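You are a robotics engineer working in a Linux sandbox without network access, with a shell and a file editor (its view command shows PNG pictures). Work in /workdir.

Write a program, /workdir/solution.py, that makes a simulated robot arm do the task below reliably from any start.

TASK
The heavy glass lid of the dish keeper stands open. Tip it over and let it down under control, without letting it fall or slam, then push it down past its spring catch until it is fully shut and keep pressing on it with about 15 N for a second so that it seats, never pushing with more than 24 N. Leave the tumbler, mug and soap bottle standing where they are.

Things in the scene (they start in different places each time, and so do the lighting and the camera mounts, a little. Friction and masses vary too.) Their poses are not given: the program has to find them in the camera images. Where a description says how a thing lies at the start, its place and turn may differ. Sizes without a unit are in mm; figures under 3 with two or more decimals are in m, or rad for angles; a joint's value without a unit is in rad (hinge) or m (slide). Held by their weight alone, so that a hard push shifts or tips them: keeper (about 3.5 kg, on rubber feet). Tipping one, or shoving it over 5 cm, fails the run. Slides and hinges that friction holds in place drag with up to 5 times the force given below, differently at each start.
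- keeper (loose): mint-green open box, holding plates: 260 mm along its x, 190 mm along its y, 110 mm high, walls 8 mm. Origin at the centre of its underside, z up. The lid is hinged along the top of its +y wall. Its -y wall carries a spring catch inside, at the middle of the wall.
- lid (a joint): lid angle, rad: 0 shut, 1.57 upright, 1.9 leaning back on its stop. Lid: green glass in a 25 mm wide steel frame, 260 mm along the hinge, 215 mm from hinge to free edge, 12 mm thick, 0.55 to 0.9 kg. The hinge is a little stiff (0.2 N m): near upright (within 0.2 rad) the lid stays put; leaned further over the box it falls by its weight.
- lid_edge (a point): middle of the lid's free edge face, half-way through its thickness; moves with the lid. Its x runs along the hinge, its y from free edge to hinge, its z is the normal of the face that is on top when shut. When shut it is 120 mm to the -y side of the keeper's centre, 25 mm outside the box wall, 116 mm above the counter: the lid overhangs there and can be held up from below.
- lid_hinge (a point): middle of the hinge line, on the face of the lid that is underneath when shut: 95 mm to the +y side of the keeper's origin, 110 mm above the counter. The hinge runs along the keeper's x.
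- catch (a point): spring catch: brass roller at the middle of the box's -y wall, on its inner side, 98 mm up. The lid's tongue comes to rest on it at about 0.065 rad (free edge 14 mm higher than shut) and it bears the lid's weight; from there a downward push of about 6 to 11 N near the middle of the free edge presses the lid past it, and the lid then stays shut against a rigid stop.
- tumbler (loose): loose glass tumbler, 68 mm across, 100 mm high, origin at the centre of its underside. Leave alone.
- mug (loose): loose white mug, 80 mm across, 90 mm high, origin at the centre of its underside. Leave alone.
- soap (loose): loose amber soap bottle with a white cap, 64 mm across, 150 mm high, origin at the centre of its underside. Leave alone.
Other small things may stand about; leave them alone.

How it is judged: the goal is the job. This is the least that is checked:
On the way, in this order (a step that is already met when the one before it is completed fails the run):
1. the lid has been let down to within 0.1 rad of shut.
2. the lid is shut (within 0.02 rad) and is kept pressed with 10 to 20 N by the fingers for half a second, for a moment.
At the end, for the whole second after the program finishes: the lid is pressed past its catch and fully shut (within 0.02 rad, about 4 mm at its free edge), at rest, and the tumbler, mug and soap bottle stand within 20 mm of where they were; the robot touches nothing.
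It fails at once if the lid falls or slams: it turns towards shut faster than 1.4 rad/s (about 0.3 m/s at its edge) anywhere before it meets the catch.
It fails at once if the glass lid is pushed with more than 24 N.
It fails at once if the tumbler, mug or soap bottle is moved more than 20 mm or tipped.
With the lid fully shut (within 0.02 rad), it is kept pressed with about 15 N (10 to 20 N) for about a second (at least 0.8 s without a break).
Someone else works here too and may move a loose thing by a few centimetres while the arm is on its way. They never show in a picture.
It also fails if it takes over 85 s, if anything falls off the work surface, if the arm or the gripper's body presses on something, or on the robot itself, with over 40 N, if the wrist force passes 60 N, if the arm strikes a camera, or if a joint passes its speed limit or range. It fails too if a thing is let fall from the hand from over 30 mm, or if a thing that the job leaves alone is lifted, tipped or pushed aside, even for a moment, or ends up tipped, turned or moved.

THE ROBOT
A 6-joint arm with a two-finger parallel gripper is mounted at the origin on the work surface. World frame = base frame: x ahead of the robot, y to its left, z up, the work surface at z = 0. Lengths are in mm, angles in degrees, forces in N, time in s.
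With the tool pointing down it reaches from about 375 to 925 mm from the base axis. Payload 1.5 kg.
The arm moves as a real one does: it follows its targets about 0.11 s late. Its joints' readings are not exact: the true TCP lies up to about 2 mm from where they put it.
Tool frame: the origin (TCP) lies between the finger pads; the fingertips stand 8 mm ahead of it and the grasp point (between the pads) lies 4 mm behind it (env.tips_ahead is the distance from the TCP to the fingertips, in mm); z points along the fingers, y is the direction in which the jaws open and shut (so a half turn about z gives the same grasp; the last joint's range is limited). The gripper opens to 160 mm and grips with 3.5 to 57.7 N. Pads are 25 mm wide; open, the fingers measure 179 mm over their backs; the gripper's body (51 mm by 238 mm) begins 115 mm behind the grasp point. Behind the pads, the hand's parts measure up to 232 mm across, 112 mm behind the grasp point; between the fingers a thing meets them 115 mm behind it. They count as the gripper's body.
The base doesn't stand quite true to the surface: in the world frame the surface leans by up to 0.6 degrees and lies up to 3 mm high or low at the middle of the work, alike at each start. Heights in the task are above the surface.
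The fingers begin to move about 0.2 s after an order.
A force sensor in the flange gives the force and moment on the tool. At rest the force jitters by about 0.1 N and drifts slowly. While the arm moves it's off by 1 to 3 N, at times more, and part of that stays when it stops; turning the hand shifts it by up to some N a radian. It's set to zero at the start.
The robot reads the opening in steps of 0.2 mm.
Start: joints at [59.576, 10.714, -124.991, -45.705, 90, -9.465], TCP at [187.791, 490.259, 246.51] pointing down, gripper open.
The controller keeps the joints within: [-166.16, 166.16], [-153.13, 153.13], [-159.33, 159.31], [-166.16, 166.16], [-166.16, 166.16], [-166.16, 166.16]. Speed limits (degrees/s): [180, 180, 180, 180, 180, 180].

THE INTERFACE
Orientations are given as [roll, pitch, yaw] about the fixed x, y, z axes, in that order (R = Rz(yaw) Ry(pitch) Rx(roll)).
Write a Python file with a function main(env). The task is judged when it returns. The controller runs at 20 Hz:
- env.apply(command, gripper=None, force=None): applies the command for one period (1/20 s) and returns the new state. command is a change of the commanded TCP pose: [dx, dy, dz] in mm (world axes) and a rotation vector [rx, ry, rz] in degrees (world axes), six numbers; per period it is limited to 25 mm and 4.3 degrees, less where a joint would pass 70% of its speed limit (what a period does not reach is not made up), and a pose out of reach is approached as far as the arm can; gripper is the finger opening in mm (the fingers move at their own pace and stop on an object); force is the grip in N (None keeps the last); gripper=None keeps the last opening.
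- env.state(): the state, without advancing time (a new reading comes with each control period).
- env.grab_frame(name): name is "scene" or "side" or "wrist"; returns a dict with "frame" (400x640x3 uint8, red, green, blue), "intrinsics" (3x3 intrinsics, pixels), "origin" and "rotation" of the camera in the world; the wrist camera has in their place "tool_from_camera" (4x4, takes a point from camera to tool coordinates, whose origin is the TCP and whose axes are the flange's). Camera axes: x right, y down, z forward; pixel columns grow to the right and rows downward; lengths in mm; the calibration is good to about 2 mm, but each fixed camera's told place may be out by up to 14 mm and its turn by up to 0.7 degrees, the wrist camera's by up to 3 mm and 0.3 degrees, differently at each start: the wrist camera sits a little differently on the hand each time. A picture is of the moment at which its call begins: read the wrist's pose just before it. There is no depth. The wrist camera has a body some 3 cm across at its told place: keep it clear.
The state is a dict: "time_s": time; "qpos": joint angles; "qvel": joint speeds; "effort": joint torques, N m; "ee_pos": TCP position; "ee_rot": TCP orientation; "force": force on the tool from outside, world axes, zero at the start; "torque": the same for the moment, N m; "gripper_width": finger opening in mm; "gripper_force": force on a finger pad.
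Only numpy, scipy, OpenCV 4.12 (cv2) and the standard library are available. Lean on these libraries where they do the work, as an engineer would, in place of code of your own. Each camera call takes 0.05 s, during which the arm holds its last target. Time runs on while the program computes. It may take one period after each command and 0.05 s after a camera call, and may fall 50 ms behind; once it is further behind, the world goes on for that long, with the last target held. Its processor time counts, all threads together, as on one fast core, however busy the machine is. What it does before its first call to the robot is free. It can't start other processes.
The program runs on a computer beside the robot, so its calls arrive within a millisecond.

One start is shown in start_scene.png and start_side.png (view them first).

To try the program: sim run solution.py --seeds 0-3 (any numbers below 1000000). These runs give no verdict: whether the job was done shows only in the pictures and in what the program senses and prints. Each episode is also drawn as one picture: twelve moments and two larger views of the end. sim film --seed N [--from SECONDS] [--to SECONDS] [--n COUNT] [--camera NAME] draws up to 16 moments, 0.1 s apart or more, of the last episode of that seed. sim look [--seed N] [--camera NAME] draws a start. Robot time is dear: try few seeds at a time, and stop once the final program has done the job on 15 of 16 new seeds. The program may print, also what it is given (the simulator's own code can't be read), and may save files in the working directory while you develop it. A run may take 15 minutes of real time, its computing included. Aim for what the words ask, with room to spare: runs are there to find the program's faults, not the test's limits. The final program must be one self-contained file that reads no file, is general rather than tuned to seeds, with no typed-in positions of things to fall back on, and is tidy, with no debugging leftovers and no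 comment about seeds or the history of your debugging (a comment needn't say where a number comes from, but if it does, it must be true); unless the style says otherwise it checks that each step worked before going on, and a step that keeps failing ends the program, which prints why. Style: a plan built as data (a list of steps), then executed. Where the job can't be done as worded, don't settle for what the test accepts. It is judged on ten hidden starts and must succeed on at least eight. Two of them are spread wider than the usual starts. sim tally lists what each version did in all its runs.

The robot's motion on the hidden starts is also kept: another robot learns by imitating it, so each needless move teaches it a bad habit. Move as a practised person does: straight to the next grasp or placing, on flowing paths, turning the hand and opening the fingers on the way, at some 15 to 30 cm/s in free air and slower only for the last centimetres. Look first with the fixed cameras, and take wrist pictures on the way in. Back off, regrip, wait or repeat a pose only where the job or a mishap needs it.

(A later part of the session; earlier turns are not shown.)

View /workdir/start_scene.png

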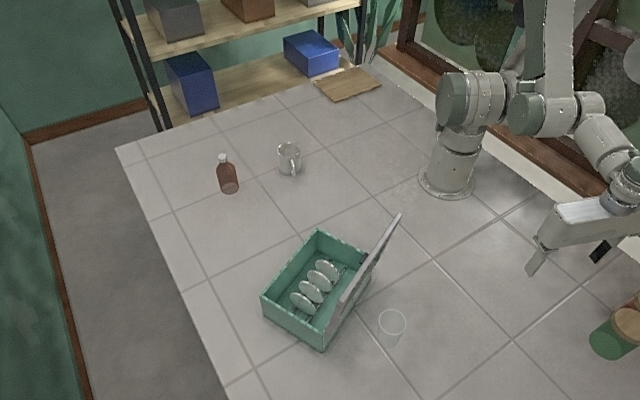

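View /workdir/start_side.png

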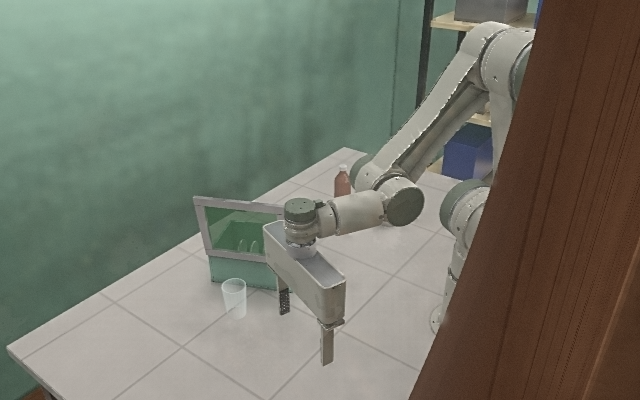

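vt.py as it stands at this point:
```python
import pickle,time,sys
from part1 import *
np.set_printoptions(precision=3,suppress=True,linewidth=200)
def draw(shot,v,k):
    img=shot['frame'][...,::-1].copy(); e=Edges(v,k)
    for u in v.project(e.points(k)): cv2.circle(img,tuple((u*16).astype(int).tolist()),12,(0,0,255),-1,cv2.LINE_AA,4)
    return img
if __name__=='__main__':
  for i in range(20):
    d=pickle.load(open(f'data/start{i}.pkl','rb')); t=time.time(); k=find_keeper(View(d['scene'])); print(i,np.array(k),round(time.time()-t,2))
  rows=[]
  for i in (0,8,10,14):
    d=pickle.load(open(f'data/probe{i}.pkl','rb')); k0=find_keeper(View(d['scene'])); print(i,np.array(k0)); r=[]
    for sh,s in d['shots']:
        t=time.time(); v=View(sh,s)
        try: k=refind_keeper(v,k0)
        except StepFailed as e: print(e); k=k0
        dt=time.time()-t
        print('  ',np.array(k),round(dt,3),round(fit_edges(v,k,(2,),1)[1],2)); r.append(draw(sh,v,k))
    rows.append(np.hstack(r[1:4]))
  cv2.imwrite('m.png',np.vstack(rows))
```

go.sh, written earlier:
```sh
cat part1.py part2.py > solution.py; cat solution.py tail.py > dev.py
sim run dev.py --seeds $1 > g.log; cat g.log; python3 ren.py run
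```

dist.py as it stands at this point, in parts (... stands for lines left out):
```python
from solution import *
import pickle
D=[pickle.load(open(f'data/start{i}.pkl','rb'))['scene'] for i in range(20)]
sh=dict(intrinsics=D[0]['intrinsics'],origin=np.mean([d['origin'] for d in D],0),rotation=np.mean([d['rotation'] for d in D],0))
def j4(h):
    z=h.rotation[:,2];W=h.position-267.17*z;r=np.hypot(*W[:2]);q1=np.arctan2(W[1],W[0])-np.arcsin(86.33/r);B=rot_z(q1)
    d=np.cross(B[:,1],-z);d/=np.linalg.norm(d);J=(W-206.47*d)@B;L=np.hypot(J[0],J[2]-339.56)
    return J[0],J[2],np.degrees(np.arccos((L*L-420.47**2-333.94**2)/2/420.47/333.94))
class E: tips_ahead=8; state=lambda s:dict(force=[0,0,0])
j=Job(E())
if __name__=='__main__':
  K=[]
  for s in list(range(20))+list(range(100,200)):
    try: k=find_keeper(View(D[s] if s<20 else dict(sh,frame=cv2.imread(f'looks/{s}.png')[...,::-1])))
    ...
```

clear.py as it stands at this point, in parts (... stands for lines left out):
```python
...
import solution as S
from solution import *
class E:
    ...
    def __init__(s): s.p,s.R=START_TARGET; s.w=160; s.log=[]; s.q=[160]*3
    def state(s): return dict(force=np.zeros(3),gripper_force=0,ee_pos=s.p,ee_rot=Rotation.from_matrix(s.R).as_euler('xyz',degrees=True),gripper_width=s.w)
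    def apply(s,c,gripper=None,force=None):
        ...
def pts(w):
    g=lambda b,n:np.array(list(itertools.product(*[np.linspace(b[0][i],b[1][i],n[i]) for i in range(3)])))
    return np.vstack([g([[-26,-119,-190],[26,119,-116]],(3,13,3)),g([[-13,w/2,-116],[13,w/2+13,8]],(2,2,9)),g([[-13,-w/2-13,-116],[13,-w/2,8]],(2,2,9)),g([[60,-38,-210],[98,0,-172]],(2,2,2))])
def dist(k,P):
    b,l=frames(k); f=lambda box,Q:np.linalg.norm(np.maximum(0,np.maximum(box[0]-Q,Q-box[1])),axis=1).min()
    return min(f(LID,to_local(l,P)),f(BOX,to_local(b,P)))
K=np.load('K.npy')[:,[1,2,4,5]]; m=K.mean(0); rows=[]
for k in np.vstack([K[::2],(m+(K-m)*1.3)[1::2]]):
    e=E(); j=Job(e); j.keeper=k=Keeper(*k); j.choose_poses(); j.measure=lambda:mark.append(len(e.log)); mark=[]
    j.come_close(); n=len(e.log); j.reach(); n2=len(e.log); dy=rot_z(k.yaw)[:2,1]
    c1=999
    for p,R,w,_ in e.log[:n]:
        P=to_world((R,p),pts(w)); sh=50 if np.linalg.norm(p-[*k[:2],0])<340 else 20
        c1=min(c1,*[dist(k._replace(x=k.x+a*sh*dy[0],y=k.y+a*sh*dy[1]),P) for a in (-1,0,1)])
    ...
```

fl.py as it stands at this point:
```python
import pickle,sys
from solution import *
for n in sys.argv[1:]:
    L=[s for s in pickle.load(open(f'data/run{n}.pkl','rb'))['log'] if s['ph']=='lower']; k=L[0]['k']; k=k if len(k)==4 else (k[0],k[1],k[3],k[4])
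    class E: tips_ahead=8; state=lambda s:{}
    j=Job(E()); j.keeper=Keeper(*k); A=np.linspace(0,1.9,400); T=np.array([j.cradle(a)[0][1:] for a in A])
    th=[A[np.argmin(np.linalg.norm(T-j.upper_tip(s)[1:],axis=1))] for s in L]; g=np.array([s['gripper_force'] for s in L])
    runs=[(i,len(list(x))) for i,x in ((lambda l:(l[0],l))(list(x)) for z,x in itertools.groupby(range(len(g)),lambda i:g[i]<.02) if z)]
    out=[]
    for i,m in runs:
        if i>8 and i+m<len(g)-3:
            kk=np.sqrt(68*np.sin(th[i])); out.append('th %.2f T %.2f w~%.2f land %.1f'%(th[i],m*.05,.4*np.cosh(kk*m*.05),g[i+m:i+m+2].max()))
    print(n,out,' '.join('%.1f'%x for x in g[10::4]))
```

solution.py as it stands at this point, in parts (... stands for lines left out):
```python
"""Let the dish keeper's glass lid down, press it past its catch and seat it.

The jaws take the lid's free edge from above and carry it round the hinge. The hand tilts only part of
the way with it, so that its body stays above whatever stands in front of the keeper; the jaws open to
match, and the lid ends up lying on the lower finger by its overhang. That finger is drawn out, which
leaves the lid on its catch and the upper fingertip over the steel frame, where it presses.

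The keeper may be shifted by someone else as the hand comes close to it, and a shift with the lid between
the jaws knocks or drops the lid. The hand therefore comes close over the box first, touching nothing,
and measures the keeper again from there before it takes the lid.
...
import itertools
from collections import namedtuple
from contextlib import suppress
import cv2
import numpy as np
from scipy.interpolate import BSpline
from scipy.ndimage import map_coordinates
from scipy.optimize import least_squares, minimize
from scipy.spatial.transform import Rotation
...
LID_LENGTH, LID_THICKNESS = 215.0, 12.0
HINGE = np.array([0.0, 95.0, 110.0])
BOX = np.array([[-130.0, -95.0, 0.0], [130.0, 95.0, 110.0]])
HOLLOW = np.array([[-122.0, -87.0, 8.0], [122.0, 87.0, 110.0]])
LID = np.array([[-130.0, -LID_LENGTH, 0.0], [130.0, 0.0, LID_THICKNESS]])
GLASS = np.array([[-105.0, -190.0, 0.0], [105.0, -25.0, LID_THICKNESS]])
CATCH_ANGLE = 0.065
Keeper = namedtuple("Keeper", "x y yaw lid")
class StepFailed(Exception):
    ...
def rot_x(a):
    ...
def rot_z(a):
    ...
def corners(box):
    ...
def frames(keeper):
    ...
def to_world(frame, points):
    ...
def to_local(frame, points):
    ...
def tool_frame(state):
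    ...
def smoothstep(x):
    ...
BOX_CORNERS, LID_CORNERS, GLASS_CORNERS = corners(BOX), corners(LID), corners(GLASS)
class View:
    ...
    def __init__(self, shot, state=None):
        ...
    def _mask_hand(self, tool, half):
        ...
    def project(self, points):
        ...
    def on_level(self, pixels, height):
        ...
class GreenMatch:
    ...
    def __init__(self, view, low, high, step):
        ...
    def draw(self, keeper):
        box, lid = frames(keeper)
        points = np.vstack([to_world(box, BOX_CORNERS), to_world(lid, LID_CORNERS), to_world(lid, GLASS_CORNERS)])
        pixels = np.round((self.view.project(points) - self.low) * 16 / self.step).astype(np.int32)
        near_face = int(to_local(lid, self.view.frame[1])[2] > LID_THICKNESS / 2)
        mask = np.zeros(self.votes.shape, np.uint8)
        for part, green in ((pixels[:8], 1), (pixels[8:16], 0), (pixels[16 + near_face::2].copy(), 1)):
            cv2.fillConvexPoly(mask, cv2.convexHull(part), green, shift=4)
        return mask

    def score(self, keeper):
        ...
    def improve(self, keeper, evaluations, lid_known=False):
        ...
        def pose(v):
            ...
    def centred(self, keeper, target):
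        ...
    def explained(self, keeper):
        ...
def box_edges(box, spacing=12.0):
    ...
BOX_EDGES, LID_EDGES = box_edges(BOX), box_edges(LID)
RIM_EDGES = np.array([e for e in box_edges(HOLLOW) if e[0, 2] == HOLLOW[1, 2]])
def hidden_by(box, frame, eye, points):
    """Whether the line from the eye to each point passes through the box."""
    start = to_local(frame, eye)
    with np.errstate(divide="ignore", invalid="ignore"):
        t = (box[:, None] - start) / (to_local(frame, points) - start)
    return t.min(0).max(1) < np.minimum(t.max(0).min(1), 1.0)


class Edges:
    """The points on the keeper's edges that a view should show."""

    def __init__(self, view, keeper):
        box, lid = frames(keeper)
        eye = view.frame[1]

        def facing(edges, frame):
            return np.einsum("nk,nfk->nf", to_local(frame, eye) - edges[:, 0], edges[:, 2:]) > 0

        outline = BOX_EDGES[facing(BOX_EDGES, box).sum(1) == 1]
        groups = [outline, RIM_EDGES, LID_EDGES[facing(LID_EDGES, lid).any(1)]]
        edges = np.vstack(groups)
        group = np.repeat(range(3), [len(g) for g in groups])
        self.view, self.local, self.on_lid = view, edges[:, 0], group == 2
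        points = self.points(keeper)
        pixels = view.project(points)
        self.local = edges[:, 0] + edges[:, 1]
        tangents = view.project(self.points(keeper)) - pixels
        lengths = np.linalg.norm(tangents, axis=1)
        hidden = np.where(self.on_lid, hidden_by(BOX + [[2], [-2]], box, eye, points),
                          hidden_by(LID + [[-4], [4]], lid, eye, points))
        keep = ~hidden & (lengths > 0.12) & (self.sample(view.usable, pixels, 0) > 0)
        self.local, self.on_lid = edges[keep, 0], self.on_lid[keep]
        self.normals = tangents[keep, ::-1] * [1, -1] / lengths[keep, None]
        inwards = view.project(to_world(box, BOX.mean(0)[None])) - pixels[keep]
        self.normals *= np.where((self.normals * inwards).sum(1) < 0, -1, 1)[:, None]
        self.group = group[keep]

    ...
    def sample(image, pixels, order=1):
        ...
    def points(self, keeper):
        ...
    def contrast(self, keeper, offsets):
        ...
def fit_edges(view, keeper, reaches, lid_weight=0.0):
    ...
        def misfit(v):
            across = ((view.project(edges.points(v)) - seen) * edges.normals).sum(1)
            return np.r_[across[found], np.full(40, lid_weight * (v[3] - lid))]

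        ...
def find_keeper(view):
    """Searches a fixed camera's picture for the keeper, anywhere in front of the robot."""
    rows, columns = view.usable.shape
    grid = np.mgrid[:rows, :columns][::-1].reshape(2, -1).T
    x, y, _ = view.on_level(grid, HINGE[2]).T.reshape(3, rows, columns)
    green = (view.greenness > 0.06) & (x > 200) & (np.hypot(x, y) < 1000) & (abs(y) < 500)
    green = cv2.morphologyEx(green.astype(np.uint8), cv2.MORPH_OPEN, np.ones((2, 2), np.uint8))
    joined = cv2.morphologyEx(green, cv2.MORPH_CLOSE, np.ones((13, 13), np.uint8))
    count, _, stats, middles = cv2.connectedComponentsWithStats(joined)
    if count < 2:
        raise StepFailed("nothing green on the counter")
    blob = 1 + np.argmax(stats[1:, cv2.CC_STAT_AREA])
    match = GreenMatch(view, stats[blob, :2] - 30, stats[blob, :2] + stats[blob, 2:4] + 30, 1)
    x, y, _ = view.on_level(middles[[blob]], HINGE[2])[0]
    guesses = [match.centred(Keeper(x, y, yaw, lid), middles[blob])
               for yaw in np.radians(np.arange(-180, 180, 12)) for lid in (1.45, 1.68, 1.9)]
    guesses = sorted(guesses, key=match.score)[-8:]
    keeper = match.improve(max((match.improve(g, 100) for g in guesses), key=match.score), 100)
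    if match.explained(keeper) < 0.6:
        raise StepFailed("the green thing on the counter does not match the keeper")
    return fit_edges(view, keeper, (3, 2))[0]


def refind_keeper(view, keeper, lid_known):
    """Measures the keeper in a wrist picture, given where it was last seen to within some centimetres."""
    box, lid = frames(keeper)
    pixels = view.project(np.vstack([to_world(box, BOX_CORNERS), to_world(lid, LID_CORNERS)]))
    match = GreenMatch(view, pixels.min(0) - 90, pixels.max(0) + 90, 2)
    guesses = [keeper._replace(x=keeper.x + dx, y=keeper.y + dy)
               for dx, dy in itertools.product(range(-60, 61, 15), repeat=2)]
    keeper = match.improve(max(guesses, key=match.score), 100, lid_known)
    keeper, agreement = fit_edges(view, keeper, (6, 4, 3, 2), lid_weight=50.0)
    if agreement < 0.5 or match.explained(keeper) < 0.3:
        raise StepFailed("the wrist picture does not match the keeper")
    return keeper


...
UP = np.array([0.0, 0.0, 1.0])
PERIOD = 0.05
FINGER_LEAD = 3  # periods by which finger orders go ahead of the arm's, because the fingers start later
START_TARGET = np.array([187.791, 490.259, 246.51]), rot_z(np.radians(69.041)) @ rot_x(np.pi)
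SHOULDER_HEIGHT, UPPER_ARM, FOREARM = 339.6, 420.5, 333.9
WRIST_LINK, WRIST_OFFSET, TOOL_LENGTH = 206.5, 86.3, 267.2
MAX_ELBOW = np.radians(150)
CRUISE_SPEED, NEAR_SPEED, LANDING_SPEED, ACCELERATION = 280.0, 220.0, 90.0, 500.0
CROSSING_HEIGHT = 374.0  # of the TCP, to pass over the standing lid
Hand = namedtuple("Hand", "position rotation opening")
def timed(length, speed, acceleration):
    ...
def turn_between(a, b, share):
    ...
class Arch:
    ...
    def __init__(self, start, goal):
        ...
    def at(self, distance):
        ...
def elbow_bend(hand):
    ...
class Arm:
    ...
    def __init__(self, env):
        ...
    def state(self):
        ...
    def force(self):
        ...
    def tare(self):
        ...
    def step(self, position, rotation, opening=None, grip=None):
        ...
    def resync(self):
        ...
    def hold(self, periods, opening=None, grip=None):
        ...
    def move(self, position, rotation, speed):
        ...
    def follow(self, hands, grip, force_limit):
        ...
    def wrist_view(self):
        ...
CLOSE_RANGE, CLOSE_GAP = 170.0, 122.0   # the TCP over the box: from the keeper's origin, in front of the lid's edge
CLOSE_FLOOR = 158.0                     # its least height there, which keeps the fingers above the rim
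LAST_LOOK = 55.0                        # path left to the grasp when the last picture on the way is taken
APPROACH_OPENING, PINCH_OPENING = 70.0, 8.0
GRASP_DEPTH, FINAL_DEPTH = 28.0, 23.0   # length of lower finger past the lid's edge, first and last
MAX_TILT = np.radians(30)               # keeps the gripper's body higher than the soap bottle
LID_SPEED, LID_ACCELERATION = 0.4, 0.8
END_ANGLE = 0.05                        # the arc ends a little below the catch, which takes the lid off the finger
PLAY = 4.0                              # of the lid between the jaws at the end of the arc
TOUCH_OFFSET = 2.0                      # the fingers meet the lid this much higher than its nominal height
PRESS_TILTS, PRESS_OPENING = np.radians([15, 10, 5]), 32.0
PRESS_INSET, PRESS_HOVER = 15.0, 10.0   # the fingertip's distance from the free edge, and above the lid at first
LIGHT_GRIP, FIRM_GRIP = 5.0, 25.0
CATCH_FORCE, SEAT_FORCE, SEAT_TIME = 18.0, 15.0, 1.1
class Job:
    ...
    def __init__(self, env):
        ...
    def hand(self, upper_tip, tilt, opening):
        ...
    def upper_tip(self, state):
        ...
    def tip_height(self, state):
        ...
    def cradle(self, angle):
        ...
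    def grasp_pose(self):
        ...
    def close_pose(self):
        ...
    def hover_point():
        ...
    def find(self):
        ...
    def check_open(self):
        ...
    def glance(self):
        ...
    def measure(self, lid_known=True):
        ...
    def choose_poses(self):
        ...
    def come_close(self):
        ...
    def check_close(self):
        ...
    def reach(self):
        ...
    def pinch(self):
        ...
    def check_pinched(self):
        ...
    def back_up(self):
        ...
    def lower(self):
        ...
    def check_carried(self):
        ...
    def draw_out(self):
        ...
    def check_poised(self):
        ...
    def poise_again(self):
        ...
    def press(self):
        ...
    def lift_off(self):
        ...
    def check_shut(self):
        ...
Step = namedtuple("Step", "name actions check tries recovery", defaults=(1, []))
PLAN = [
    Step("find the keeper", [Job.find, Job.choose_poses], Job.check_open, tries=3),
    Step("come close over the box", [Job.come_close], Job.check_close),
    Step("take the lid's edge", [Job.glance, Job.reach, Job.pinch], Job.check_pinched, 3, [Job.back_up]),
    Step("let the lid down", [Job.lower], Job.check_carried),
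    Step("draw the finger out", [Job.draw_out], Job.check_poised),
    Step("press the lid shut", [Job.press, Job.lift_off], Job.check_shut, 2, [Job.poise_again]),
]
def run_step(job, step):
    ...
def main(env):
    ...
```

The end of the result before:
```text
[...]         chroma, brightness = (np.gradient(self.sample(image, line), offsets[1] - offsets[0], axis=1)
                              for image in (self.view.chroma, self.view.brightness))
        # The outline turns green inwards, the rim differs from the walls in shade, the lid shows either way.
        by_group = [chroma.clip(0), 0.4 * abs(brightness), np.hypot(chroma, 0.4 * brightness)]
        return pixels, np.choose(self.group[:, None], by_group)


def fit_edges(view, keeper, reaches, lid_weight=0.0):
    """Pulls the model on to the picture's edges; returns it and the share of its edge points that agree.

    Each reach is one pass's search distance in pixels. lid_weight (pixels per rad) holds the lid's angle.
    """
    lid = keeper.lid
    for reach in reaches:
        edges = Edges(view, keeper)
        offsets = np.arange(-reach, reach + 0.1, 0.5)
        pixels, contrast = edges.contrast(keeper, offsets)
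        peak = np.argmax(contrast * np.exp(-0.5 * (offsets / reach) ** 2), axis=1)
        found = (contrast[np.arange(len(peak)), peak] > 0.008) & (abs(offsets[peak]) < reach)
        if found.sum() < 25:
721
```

```bash
cd /workdir; python3 - <<'E'
def rep(a,b):
    global s
    assert s.count(a)==1,a
    s=s.replace(a,b)
s=open('part1.py').read()
rep('''        self.view, self.local, self.on_lid = view, edges[:, 0], group == 2
        points = self.points(keeper)
        pixels = view.project(points)
        self.local = edges[:, 0] + edges[:, 1]
        tangents = view.project(self.points(keeper)) - pixels
''','''        on_lid = group == 2
        points = place(keeper, edges[:, 0], on_lid)
        pixels = view.project(points)
        tangents = view.project(place(keeper, edges[:, 0] + edges[:, 1], on_lid)) - pixels
''')
rep("np.where(self.on_lid, hidden_by","np.where(on_lid, hidden_by")
rep("        self.local, self.on_lid = edges[keep, 0], self.on_lid[keep]\n","        self.view, self.local, self.on_lid, self.group = view, edges[keep, 0], on_lid[keep], group[keep]\n")
rep("        self.group = group[keep]\n","")
rep('''        box, lid = frames(keeper)
        return np.where(self.on_lid[:, None], to_world(lid, self.local), to_world(box, self.local))
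''','''        return place(keeper, self.local, self.on_lid)
''')
rep('''class Edges:''','''def place(keeper, points, on_lid):
    """World positions of points given in the box's frame or, where on_lid, in the lid's."""
    box, lid = frames(keeper)
    return np.where(on_lid[:, None], to_world(lid, points), to_world(box, points))


class Edges:''')
rep("            return np.r_[across[found], np.full(40","            # The hold on the lid is shared over many terms, so that the robust loss does not discount it.\n            return np.r_[across[found], np.full(40")
rep("stays above whatever stands in front of the keeper","stays above the things that stand before the keeper")
open('part1.py','w').write(s)
E
cat part1.py part2.py > solution.py
python3 - <<'E'
from solution import *
import pickle
D=[pickle.load(open(f'data/start{i}.pkl','rb'))['scene'] for i in range(20)]
sh=dict(intrinsics=D[0]['intrinsics'],origin=np.mean([d['origin'] for d in D],0),rotation=np.mean([d['rotation'] for d in D],0))
ex=GreenMatch.explained; q=[]
GreenMatch.explained=lambda s,k:(q.append(ex(s,k)),q[-1])[1]
K=np.load('K.npy'); d=[]
for r in K:
    s=int(r[0]); k=find_keeper(View(D[s] if s<20 else dict(sh,frame=cv2.imread(f'looks/{s}.png')[...,::-1]))); d.append(abs(np.array(k)-r[[1,2,4,5]]))
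print(np.max(d,0),np.sort(q)[:5])
E
sed 's/j.keeper=k=Keeper(\*k)/j.keeper=k=Keeper(*k[:3],1.9)/' clear.py > c2.py; python3 c2.py
bash go.sh 300-315 | grep -v -e drawn -e printed -e ' H ' -e seen -e scene; python3 summ.py $(seq 300 315); python3 fl.py $(seq 300 315) | cut -c1-60
```

```text
[0.83785119 0.97778547 3.13240666 0.21362667] [0.677583   0.7370806  0.75180006 0.7560651  0.77561474]
x y yaw lid off c1 c2 elbA elbB minelb dist t1 t2 c20 c50
[ 377.8 -145.6   -1.     1.9    0.    22.4   17.3  125.    85.5   25.2  170.     2.5    2.7   14.3   16.8]
[729.4 259.3   0.7   1.9  90.   24.4  17.4 149.  151.8 120.3 170.    3.8   2.7  16.   18.8]
seed 300: ran (17.13 s, 0.08 s of it while the program computed)
  peaks (forces smoothed over 0.04 s; joint_speed as a share of its limit): {'wrist_N': 14.66, 'joint_speed': 0.28}; upsets: ['keeper was moved 15 mm at 2.8 s']
    The lid is shut and seated.
seed 301: ran (17.1 s, 0.1 s of it while the program computed)
  peaks (forces smoothed over 0.04 s; joint_speed as a share of its limit): {'wrist_N': 14.77, 'joint_speed': 0.36}; upsets: ['keeper was moved 23 mm at 2.9 s']
    The lid is shut and seated.
seed 302: ran (17.55 s, 0.1 s of it while the program computed)
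  peaks (forces smoothed over 0.04 s; joint_speed as a share of its limit): {'wrist_N': 14.46, 'joint_speed': 0.23}; upsets: ['keeper was moved 35 mm at 3.1 s']
    The lid is shut and seated.
seed 303: ran (17.38 s, 0.08 s of it while the program computed)
  peaks (forces smoothed over 0.04 s; joint_speed as a share of its limit): {'wrist_N': 14.67, 'joint_speed': 0.35}
    The lid is shut and seated.
seed 304: ran (17.46 s, 0.06 s of it while the program computed)
  peaks (forces smoothed over 0.04 s; joint_speed as a share of its limit): {'wrist_N': 15.28, 'joint_speed': 0.33}
    The lid is shut and seated.
seed 305: ran (17.48 s, 0.08 s of it while the program computed)
  peaks (forces smoothed over 0.04 s; joint_speed as a share of its limit): {'wrist_N': 14.22, 'joint_speed': 0.26}; upsets: ['keeper was moved 32 mm at 3.0 s']
    The lid is shut and seated.
seed 306: ran (17.73 s, 0.08 s of it while the program computed)
  peaks (forces smoothed over 0.04 s; joint_speed as a share of its limit): {'wrist_N': 14.31, 'joint_speed': 0.25}; upsets: ['keeper was moved 31 mm at 2.9 s']
    The lid is shut and seated.
seed 307: ran (16.47 s, 0.07 s of it while the program computed)
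  peaks (forces smoothed over 0.04 s; joint_speed as a share of its limit): {'wrist_N': 15.06, 'joint_speed': 0.35}
    The lid is shut and seated.
seed 308: ran (17.11 s, 0.06 s of it while the program computed)
  peaks (forces smoothed over 0.04 s; joint_speed as a share of its limit): {'wrist_N': 15.76, 'joint_speed': 0.33}; upsets: ['keeper was moved 21 mm at 3.0 s']
    The lid is shut and seated.
seed 309: ran (17.24 s, 0.14 s of it while the program computed)
  peaks (forces smoothed over 0.04 s; joint_speed as a share of its limit): {'wrist_N': 14.14, 'joint_speed': 0.26}
    The lid is shut and seated.
seed 310: ran (16.52 s, 0.12 s of it while the program computed)
  peaks (forces smoothed over 0.04 s; joint_speed as a share of its limit): {'wrist_N': 14.58, 'joint_speed': 0.34}
    The lid is shut and seated.
seed 311: ran (16.43 s, 0.08 s of it while the program computed)
  peaks (forces smoothed over 0.04 s; joint_speed as a share of its limit): {'wrist_N': 15.05, 'joint_speed': 0.42}
    The lid is shut and seated.
seed 312: ran (16.93 s, 0.08 s of it while the program computed)
  peaks (forces smoothed over 0.04 s; joint_speed as a share of its limit): {'wrist_N': 15.37, 'joint_speed': 0.36}; upsets: ['keeper was moved 31 mm at 3.0 s']
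    The lid is shut and seated.
seed 313: ran (17.12 s, 0.12 s of it while the program computed)
  peaks (forces smoothed over 0.04 s; joint_speed as a share of its limit): {'wrist_N': 14.36, 'joint_speed': 0.24}; upsets: ['keeper was moved 16 mm at 2.6 s']
    The lid is shut and seated.
seed 314: ran (17.37 s, 0.07 s of it while the program computed)
  peaks (forces smoothed over 0.04 s; joint_speed as a share of its limit): {'wrist_N': 14.14, 'joint_speed': 0.28}; upsets: ['keeper was moved 18 mm at 3.3 s']
    The lid is shut and seated.
seed 315: ran (18.43 s, 0.08 s of it while the program computed)
  peaks (forces smoothed over 0.04 s; joint_speed as a share of its limit): {'wrist_N': 16.42, 'joint_speed': 0.22}
    The lid is shut and seated.
16 run
300   MOVED 15 mm at dist 250 come_close
300 T 15.8 reach 4.7 | pinch F 4.4 | lower F 6.6 gf(2nd half) 1.6 end 0.0| draw F 2.0 gf 0.0 | catch z 136.2 pk 13.5 | shut z 123.5 (abs 123.5) pk 15.3  Fend [-2.6 -0.6 14.9] gf 7.3 in band 1.25 after 0.7 q3 -127
301   MOVED 23 mm at dist 252 come_close
301 T 15.8 reach 4.4 | pinch F 7.1 | lower F 8.6 gf(2nd half) 1.1 end 0.2| draw F 4.4 gf 0.2 | catch z 137.4 pk 15.0 | shut z 124.8 (abs 124.8) pk 15.9  Fend [-3.1  0.1 15. ] gf 7.2 in band 1.15 after 0.2 q3 -140
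302   MOVED 35 mm at dist 275 come_close
302 T 16.2 reach 2.7 | pinch F 4.8 | lower F 4.3 gf(2nd half) 0.6 end 0.0| draw F 3.1 gf 0.0 | catch z 136.2 pk 14.6 | shut z 123.5 (abs 123.5) pk 15.0  Fend [-0.5 -0.5 14.9] gf 7.3 in band 1.30 after 0.3 q3 -125
303 T 16.1 reach 6.7 | pinch F 2.4 | lower F 7.7 gf(2nd half) 0.9 end 0.4| draw F 4.7 gf 0.4 | catch z 138.0 pk 15.7 | shut z 125.2 (abs 125.2) pk 15.5  Fend [-2.7  0.3 14.8] gf 7.3 in band 1.15 after -0.2 q3 -136
304 T 16.2 reach 4.7 | pinch F 6.2 | lower F 8.0 gf(2nd half) 0.9 end 0.0| draw F 2.1 gf 0.0 | catch z 136.9 pk 17.6 | shut z 124.3 (abs 124.3) pk 15.1  Fend [-1.2 -1.5 15. ] gf 7.2 in band 1.30 after -0.2 q3 -132
305   MOVED 32 mm at dist 314 come_close
305 T 16.2 reach 4.1 | pinch F 2.5 | lower F 5.2 gf(2nd half) 0.6 end 0.0| draw F 2.2 gf 0.0 | catch z 136.3 pk 16.7 | shut z 123.7 (abs 123.7) pk 15.2  Fend [-0.8 -0.6 15.2] gf 7.2 in band 1.35 after 1.0 q3 -125
306   MOVED 31 mm at dist 304 come_close
306 T 16.4 reach 4.0 | pinch F 3.0 | lower F 8.3 gf(2nd half) 0.5 end 0.0| draw F 2.5 gf 0.0 | catch z 136.7 pk 14.5 | shut z 123.8 (abs 123.8) pk 15.0  Fend [-0.4 -1.4 14.6] gf 7.2 in band 1.35 after -0.4 q3 -125
307 T 15.2 reach 4.2 | pinch F 8.1 | lower F 8.8 gf(2nd half) 1.2 end 0.8| draw F 3.4 gf 0.7 | catch z 136.8 pk 16.1 | shut z 123.9 (abs 123.9) pk 15.5  Fend [-3.2  0.1 15. ] gf 7.4 in band 1.15 after 0.1 q3 -138
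308   MOVED 21 mm at dist 279 come_close
308 T 15.8 reach 4.0 | pinch F 6.4 | lower F 7.6 gf(2nd half) 1.5 end 1.1| draw F 2.6 gf 1.0 | catch z 137.1 pk 17.7 | shut z 124.6 (abs 124.6) pk 15.4  Fend [-1.8  0.  14.8] gf 7.5 in band 1.25 after -0.3 q3 -131
309 T 15.9 reach 4.4 | pinch F 8.5 | lower F 9.0 gf(2nd half) 0.7 end 0.0| draw F 2.5 gf 0.0 | catch z 136.3 pk 13.4 | shut z 123.8 (abs 123.8) pk 15.2  Fend [-1.2 -1.4 14.9] gf 7.1 in band 1.20 after 0.3 q3 -125
310 T 15.2 reach 3.5 | pinch F 5.1 | lower F 6.5 gf(2nd half) 0.8 end 0.0| draw F 2.0 gf 0.0 | catch z 136.8 pk 12.1 | shut z 124.1 (abs 124.1) pk 15.7  Fend [-3.4 -1.4 14.7] gf 7.1 in band 1.10 after 0.3 q3 -137
311 T 15.1 reach 4.0 | pinch F 9.6 | lower F 11.3 gf(2nd half) 0.4 end 0.0| draw F 2.1 gf 0.0 | catch z 136.9 pk 15.2 | shut z 124.5 (abs 124.5) pk 16.1  Fend [-4.5 -1.  15. ] gf 7.3 in band 1.15 after 0.5 q3 -149
312   MOVED 31 mm at dist 224 come_close
312 T 15.6 reach 4.8 | pinch F 4.7 | lower F 7.6 gf(2nd half) 0.4 end 0.0| draw F 3.7 gf 0.0 | catch z 136.9 pk 15.2 | shut z 124.2 (abs 124.2) pk 15.7  Fend [-3.8 -1.  15. ] gf 7.6 in band 1.20 after -1.2 q3 -140
313   MOVED 16 mm at dist 304 come_close
313 T 15.8 reach 2.9 | pinch F 6.8 | lower F 8.0 gf(2nd half) 0.4 end 0.1| draw F 1.8 gf 0.0 | catch z 135.5 pk 14.5 | shut z 122.8 (abs 122.8) pk 15.0  Fend [-0.7 -0.8 14.9] gf 7.3 in band 1.25 after -0.6 q3 -125
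314   MOVED 18 mm at dist 235 come_close
314 T 16.1 reach 4.0 | pinch F 4.4 | lower F 4.5 gf(2nd half) 0.7 end 0.0| draw F 2.1 gf 0.0 | catch z 137.0 pk 17.0 | shut z 124.4 (abs 124.4) pk 15.3  Fend [-1.9 -1.1 14.7] gf 7.1 in band 1.30 after 0.2 q3 -125
315 T 17.1 reach 3.4 | pinch F 5.8 | lower F 10.9 gf(2nd half) 0.8 end 0.6| draw F 3.4 gf 0.0 | catch z 135.0 pk 13.9 | shut z 122.6 (abs 122.6) pk 17.1  Fend [ 8.9 -1.4 14.4] gf 7.3 in band 1.50 after -0.2 q3 -125
300 ['th 0.70 T 0.20 w~0.81 land 1.6'] 4.8 5.0 5.0 5.1 2.6 0
301 [] 5.0 5.0 5.0 2.1 1.9 1.9 1.7 1.5 1.3 1.1 0.9 1.1 0.9 0
302 ['th 0.76 T 0.20 w~0.84 land 0.2'] 1.0 0.8 0.7 0.6 0.5 0
303 [] 3.1 5.0 5.0 4.0 1.6 1.5 1.4 1.2 1.0 0.9 0.8 0.8 0.8 0
304 [] 2.7 1.7 1.8 1.6 1.4 1.2 1.0 0.9 0.7 0.8 0.7 0.6 0.5 0
305 ['th 0.27 T 0.05 w~0.41 land 0.0'] 1.7 1.5 1.4 1.2 1.0 0
306 ['th 0.65 T 0.20 w~0.78 land 0.4'] 1.9 3.2 3.6 2.6 1.3 1
307 [] 2.2 2.1 1.9 1.7 1.6 1.4 1.2 1.1 1.0 1.0 1.1 1.1 1.0 0
308 [] 5.1 2.0 1.9 2.0 1.8 1.6 1.4 1.3 1.4 1.4 1.3 1.3 1.2 1
309 ['th 0.90 T 0.20 w~0.91 land 0.2'] 1.0 0.9 0.7 0.6 0.4 0
310 ['th 1.04 T 0.15 w~0.69 land 0.2'] 0.7 0.5 0.4 0.3 0.1 0
311 ['th 0.59 T 0.20 w~0.74 land 0.2'] 1.4 1.3 1.1 0.9 0.8 0
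312 ['th 0.37 T 0.25 w~0.75 land 0.3'] 5.0 5.0 5.1 2.9 1.0 0
313 ['th 0.51 T 0.25 w~0.89 land 0.4'] 5.0 2.7 1.3 1.2 1.0 0
314 [] 1.6 1.5 1.3 1.2 1.1 0.9 0.8 0.6 0.7 0.6 0.5 0.5 0.4 0
315 ['th 0.70 T 0.20 w~0.81 land 0.3'] 4.9 5.0 4.5 1.3 1.2 1
```

```bash
cd /workdir; cat > amb.py <<'E'
from solution import *
from vt import draw
import pickle
D=[pickle.load(open(f'data/start{i}.pkl','rb'))['scene'] for i in range(20)]
sh=dict(intrinsics=D[0]['intrinsics'],origin=np.mean([d['origin'] for d in D],0),rotation=np.mean([d['rotation'] for d in D],0))
ex=GreenMatch.explained; q=[]
GreenMatch.explained=lambda s,k:(q.append(ex(s,k)),q[-1])[1]
K=np.load('K.npy'); im=[]
for r in K:
    s=int(r[0]); shot=D[s] if s<20 else dict(sh,frame=cv2.imread(f'looks/{s}.png')[...,::-1]); v=View(shot); k=find_keeper(v); k0=Keeper(*r[[1,2,4,5]])
    a=fit_edges(v,k,(2,))[1]
    if (abs(np.subtract(k,k0))>[3,3,.05,.03]).any() or q[-1]<.76 or a<.8 or k.lid<1.42:
        print(s,np.round(k,2),np.round(k0,2),round(q[-1],2),round(a,2),round(fit_edges(v,k0,(2,))[1],2)); c=v.project(np.array([[k.x,k.y,150]]))[0].astype(int)
        im.append(cv2.resize(np.pad(draw(shot,v,k),((100,100),(100,100),(0,0)))[c[1]:c[1]+200,c[0]:c[0]+200],None,fx=2,fy=2))
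im=(im+[im[0]*0]*8)[:8] if im else None
if im: cv2.imwrite('m.png',np.vstack([np.hstack(im[:4]),np.hstack(im[4:])]))
E
python3 amb.py; python3 - <<'E'
import glob,cv2,numpy as np,os
im=[cv2.resize(cv2.imread(max(glob.glob(f'pics/film_*_{s}.png'),key=os.path.getmtime)),None,fx=1,fy=1) for s in range(300,316)]
im=[np.hstack([i[:225,:300],i[450:675,900:],cv2.resize(i[675:,:600],(300,225))]) for i in im]
cv2.imwrite('m2.png',np.vstack([np.hstack(im[i:i+2]) for i in range(0,16,2)]))
E
```

View /workdir/m.png

View /workdir/m2.png

```text
101 [570.31  61.19  -0.06   1.52] [570.88  60.72  -0.06   1.52] 0.89 0.79 0.78
113 [618.95 112.61  -0.05   1.58] [618.92 112.46  -0.05   1.58] 0.88 0.76 0.75
115 [621.63  17.38   0.04   1.37] [621.61  17.1    0.04   1.37] 0.92 0.86 0.86
116 [438.5  157.73  -2.53   1.36] [437.85 158.7    0.6    1.57] 0.89 0.7 0.95
126 [546.32  89.98   0.52   1.48] [546.6   90.2    0.52   1.48] 0.76 0.91 0.91
152 [553.11 118.51   0.44   1.6 ] [553.   118.29   0.44   1.6 ] 0.75 0.93 0.95
154 [604.87 147.24   0.3    1.7 ] [604.74 147.07   0.3    1.7 ] 0.74 0.97 0.96
159 [537.02 168.4    0.03   1.71] [536.7  168.79   0.03   1.71] 0.83 0.77 0.76
160 [476.44  98.83   0.43   1.61] [476.53  98.57   0.42   1.61] 0.68 0.94 0.94
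```

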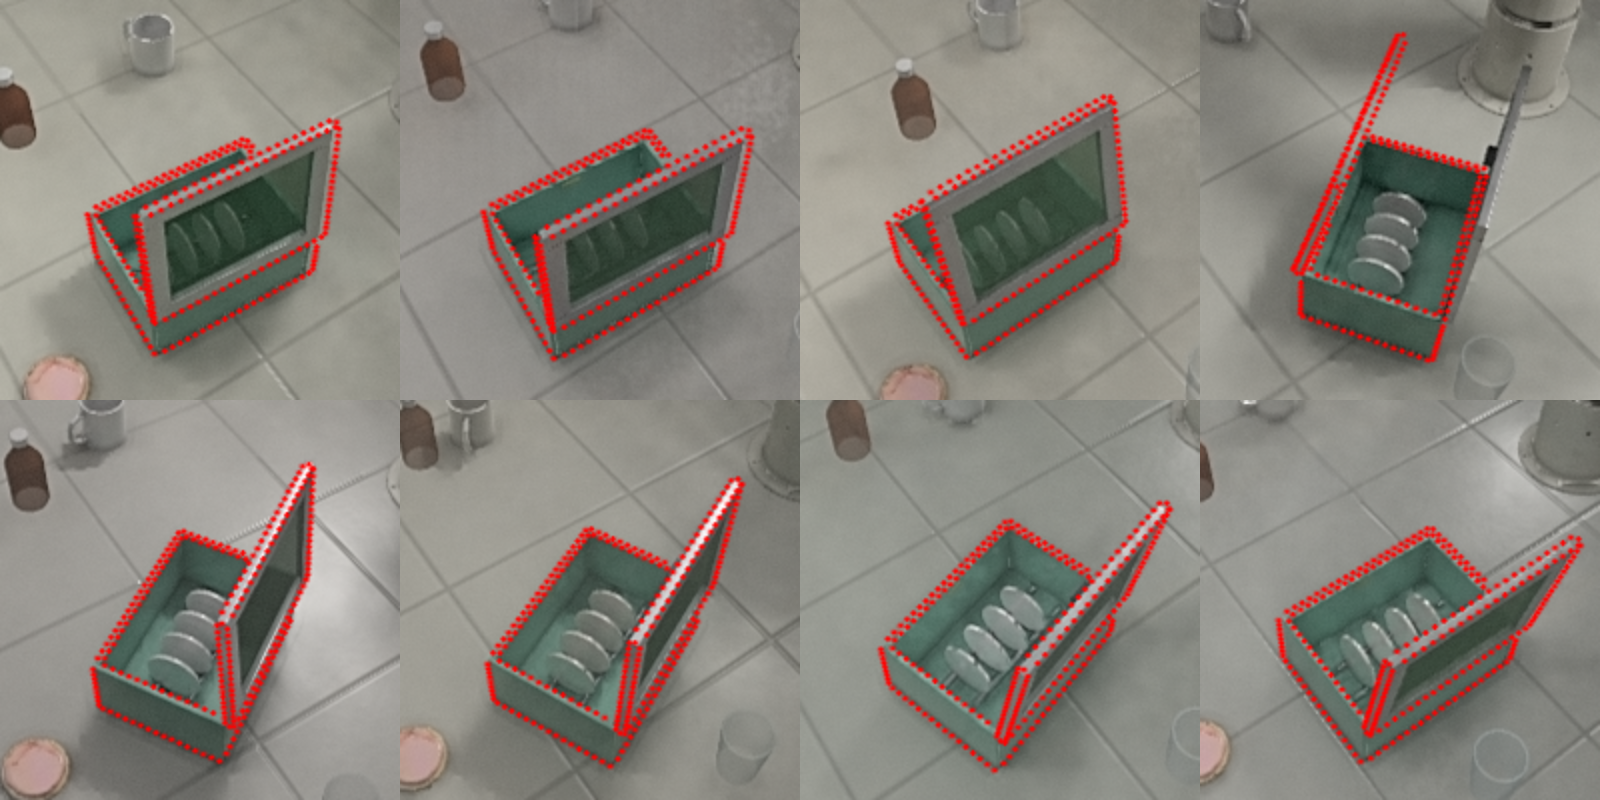

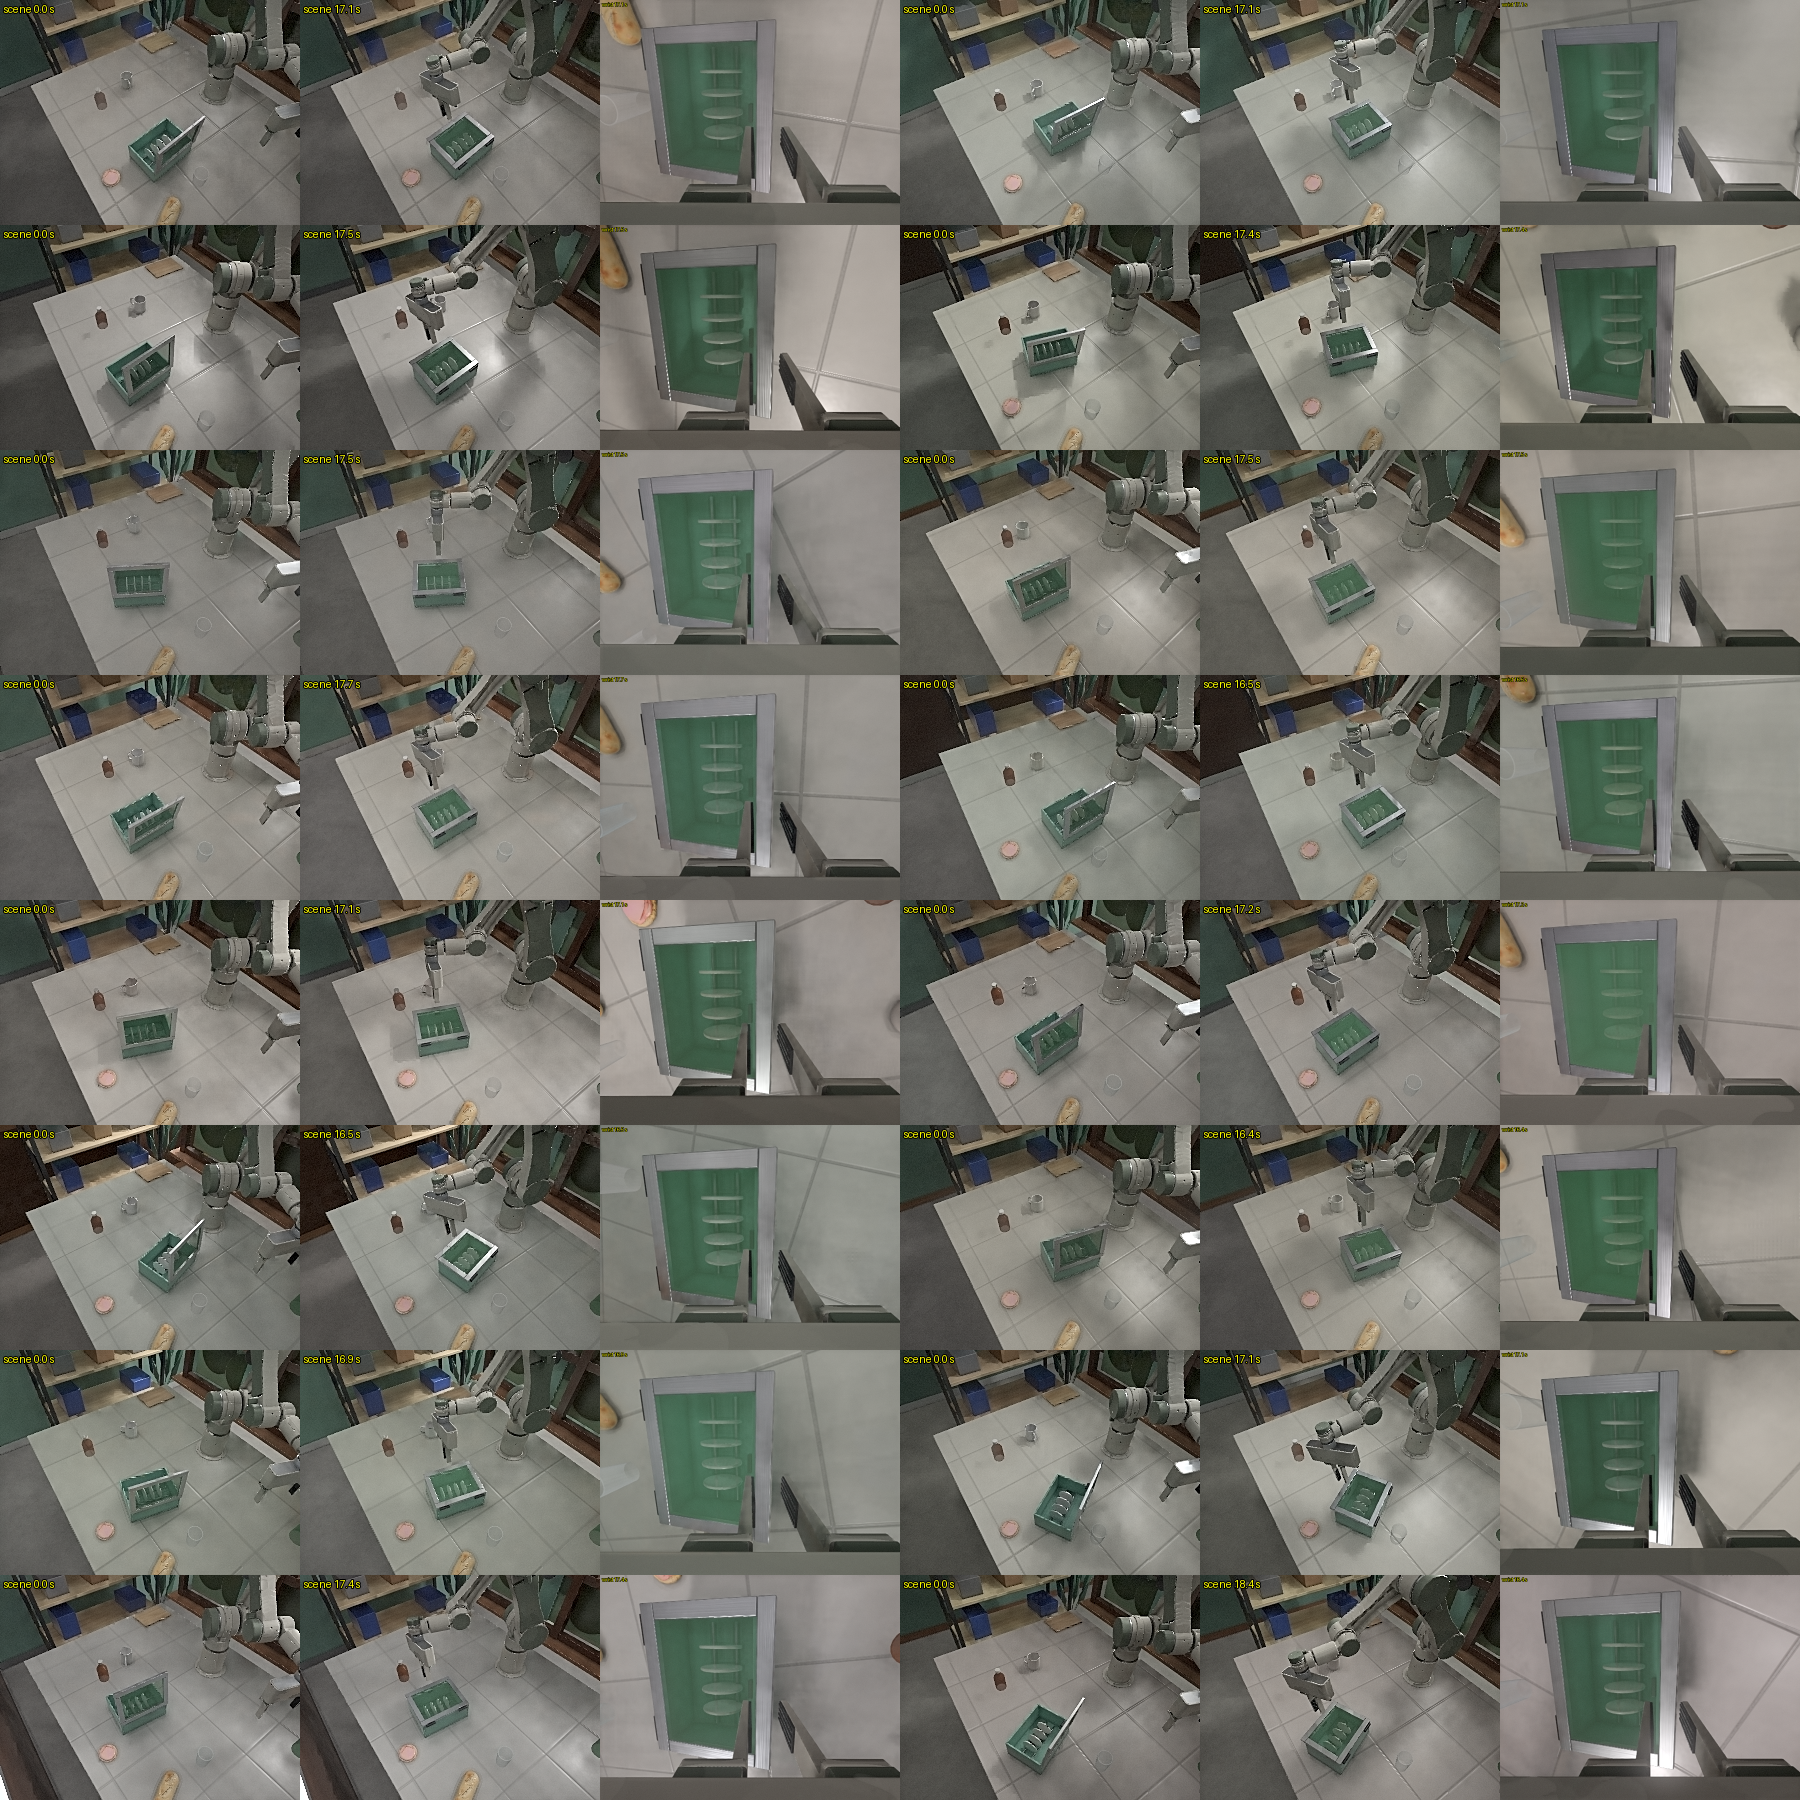

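```bash
cd /workdir; python3 - <<'E'
import pickle,numpy as np
r=[]
for n in [4,10,14,15,179,200,205,*range(300,316)]:
    s=[s for s in pickle.load(open(f'data/run{n}.pkl','rb'))['log'] if s['ph']=='press'][-1]; p=s['ee_pos'][:2]
    r.append((round(np.hypot(*p)),round(float((s['force']-s['zero'])[:2]@p/np.hypot(*p)),1),n))
print(sorted(r))
def rep(a,b):
    global s
    assert s.count(a)==1,a
    s=s.replace(a,b)
s=open('part1.py').read()
i=s.index("    guesses = sorted(guesses, key=match.score)[-8:]");j=s.index("def refind_keeper")
s=s[:i]+'''    guesses.sort(key=match.score, reverse=True)
    # With the lid edge-on, the green fits the keeper turned half round as well; the edges settle it.
    fits = []
    for side in (1, -1):
        starts = [g for g in guesses if side * np.cos(g.yaw - guesses[0].yaw) > 0][:5]
        rough = match.improve(max((match.improve(g, 100) for g in starts), key=match.score), 100)
        if match.explained(rough) > 0.5:
            keeper, agreement = fit_edges(view, rough, (3, 2))
            fits.append((match.explained(rough) + agreement, keeper))
    if not fits:
        raise StepFailed("the green thing on the counter does not match the keeper")
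    return max(fits)[1]


'''+s[j:]
open('part1.py','w').write(s)
E
cat part1.py part2.py > solution.py; for s in $(seq 400 499); do f=$(sim look --seed $s | awk '{print $2}'); mv $f looks/$s.png; done; cat > amb2.py <<'E'
import solution as S
from solution import *
from vt import draw
import pickle,glob,time
D=[pickle.load(open(f'data/start{i}.pkl','rb'))['scene'] for i in range(20)]
sh=dict(intrinsics=D[0]['intrinsics'],origin=np.mean([d['origin'] for d in D],0),rotation=np.mean([d['rotation'] for d in D],0))
F=[]
def mx(x,*a,**k):
    if isinstance(x,list) and not a and not k: F.append(sorted(f[0] for f in x))
    return max(x,*a,**k)
S.max=mx
im=[];K=[];T=[]
for s in [*range(20),*range(100,200),*range(400,500)]:
    shot=D[s] if s<20 else dict(sh,frame=cv2.imread(f'looks/{s}.png')[...,::-1]); t=time.time(); v=View(shot)
    try: k=find_keeper(v)
    except StepFailed as e: print(s,e); continue
    K.append(k);T.append(time.time()-t); f=F[-1]; m=f[-1]-f[0] if len(f)>1 else 1
    if m<.2 or f[-1]<1.62 or np.cos(k.yaw)<.5 or not 1.4<k.lid<1.8:
        print(s,np.round(k,2),np.round(f,2)); c=v.project(np.array([[k.x,k.y,150]]))[0].astype(int)
        im.append(cv2.resize(np.pad(draw(shot,v,k),((100,100),(100,100),(0,0)))[c[1]:c[1]+200,c[0]:c[0]+200],None,fx=2,fy=2))
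print(np.min(K,0),np.max(K,0),max(T))
im=(im+[im[0]*0]*12)[:12];cv2.imwrite('m.png',np.vstack([np.hstack(im[i:i+4]) for i in (0,4,8)]))
E
python3 amb2.py
```

View /workdir/m.png

```text
[(430, -4.4, 311), (442, -2.1, 179), (468, -3.4, 310), (474, -3.0, 301), (484, -3.2, 307), (487, -3.7, 312), (496, -2.6, 303), (538, -1.8, 308), (546, -2.6, 300), (548, -0.9, 304), (570, -1.6, 314), (579, -1.0, 309), (581, 2.3, 200), (586, -0.3, 306), (589, -0.8, 305), (602, -1.0, 14), (603, -0.8, 313), (603, -0.5, 302), (646, 1.9, 4), (652, 5.2, 205), (674, 5.5, 15), (706, 5.8, 10), (712, 8.9, 315)]
115 [621.69  17.29   0.04   1.37] [1.76]
116 [438.17 158.67   0.6    1.57] [1.66 1.81]
118 [646.03 238.51   0.24   1.78] [1.44 1.6 ]
159 [537.11 168.78   0.03   1.71] [1.28 1.6 ]
160 [476.57  98.69   0.43   1.61] [1.24 1.61]
184 [391.88 197.55   0.36   1.66] [1.66 1.86]
401 [596.37 105.8   -0.04   1.7 ] [1.31 1.6 ]
413 [560.5   18.36  -0.12   1.74] [1.36 1.6 ]
423 [469.71  85.97   0.02   1.57] [1.6  1.79]
451 [459.56 121.82   0.22   1.59] [1.24 1.54]
469 [639.43 124.68  -0.01   1.66] [1.57]
471 [489.57  36.86   0.43   1.66] [1.53 1.71]
475 [488.25 152.87   0.71   1.51] [1.73 1.86]
477 [534.96  71.38   0.15   1.76] [1.49]
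483 [443.41 148.13   0.53   1.63] [1.58 1.73]
495 [493.46 201.94   0.66   1.52] [1.62 1.65]
[ 383.136 -115.64    -0.791    1.373] [695.985 238.507   0.827   1.783] 0.3058323860168457
```

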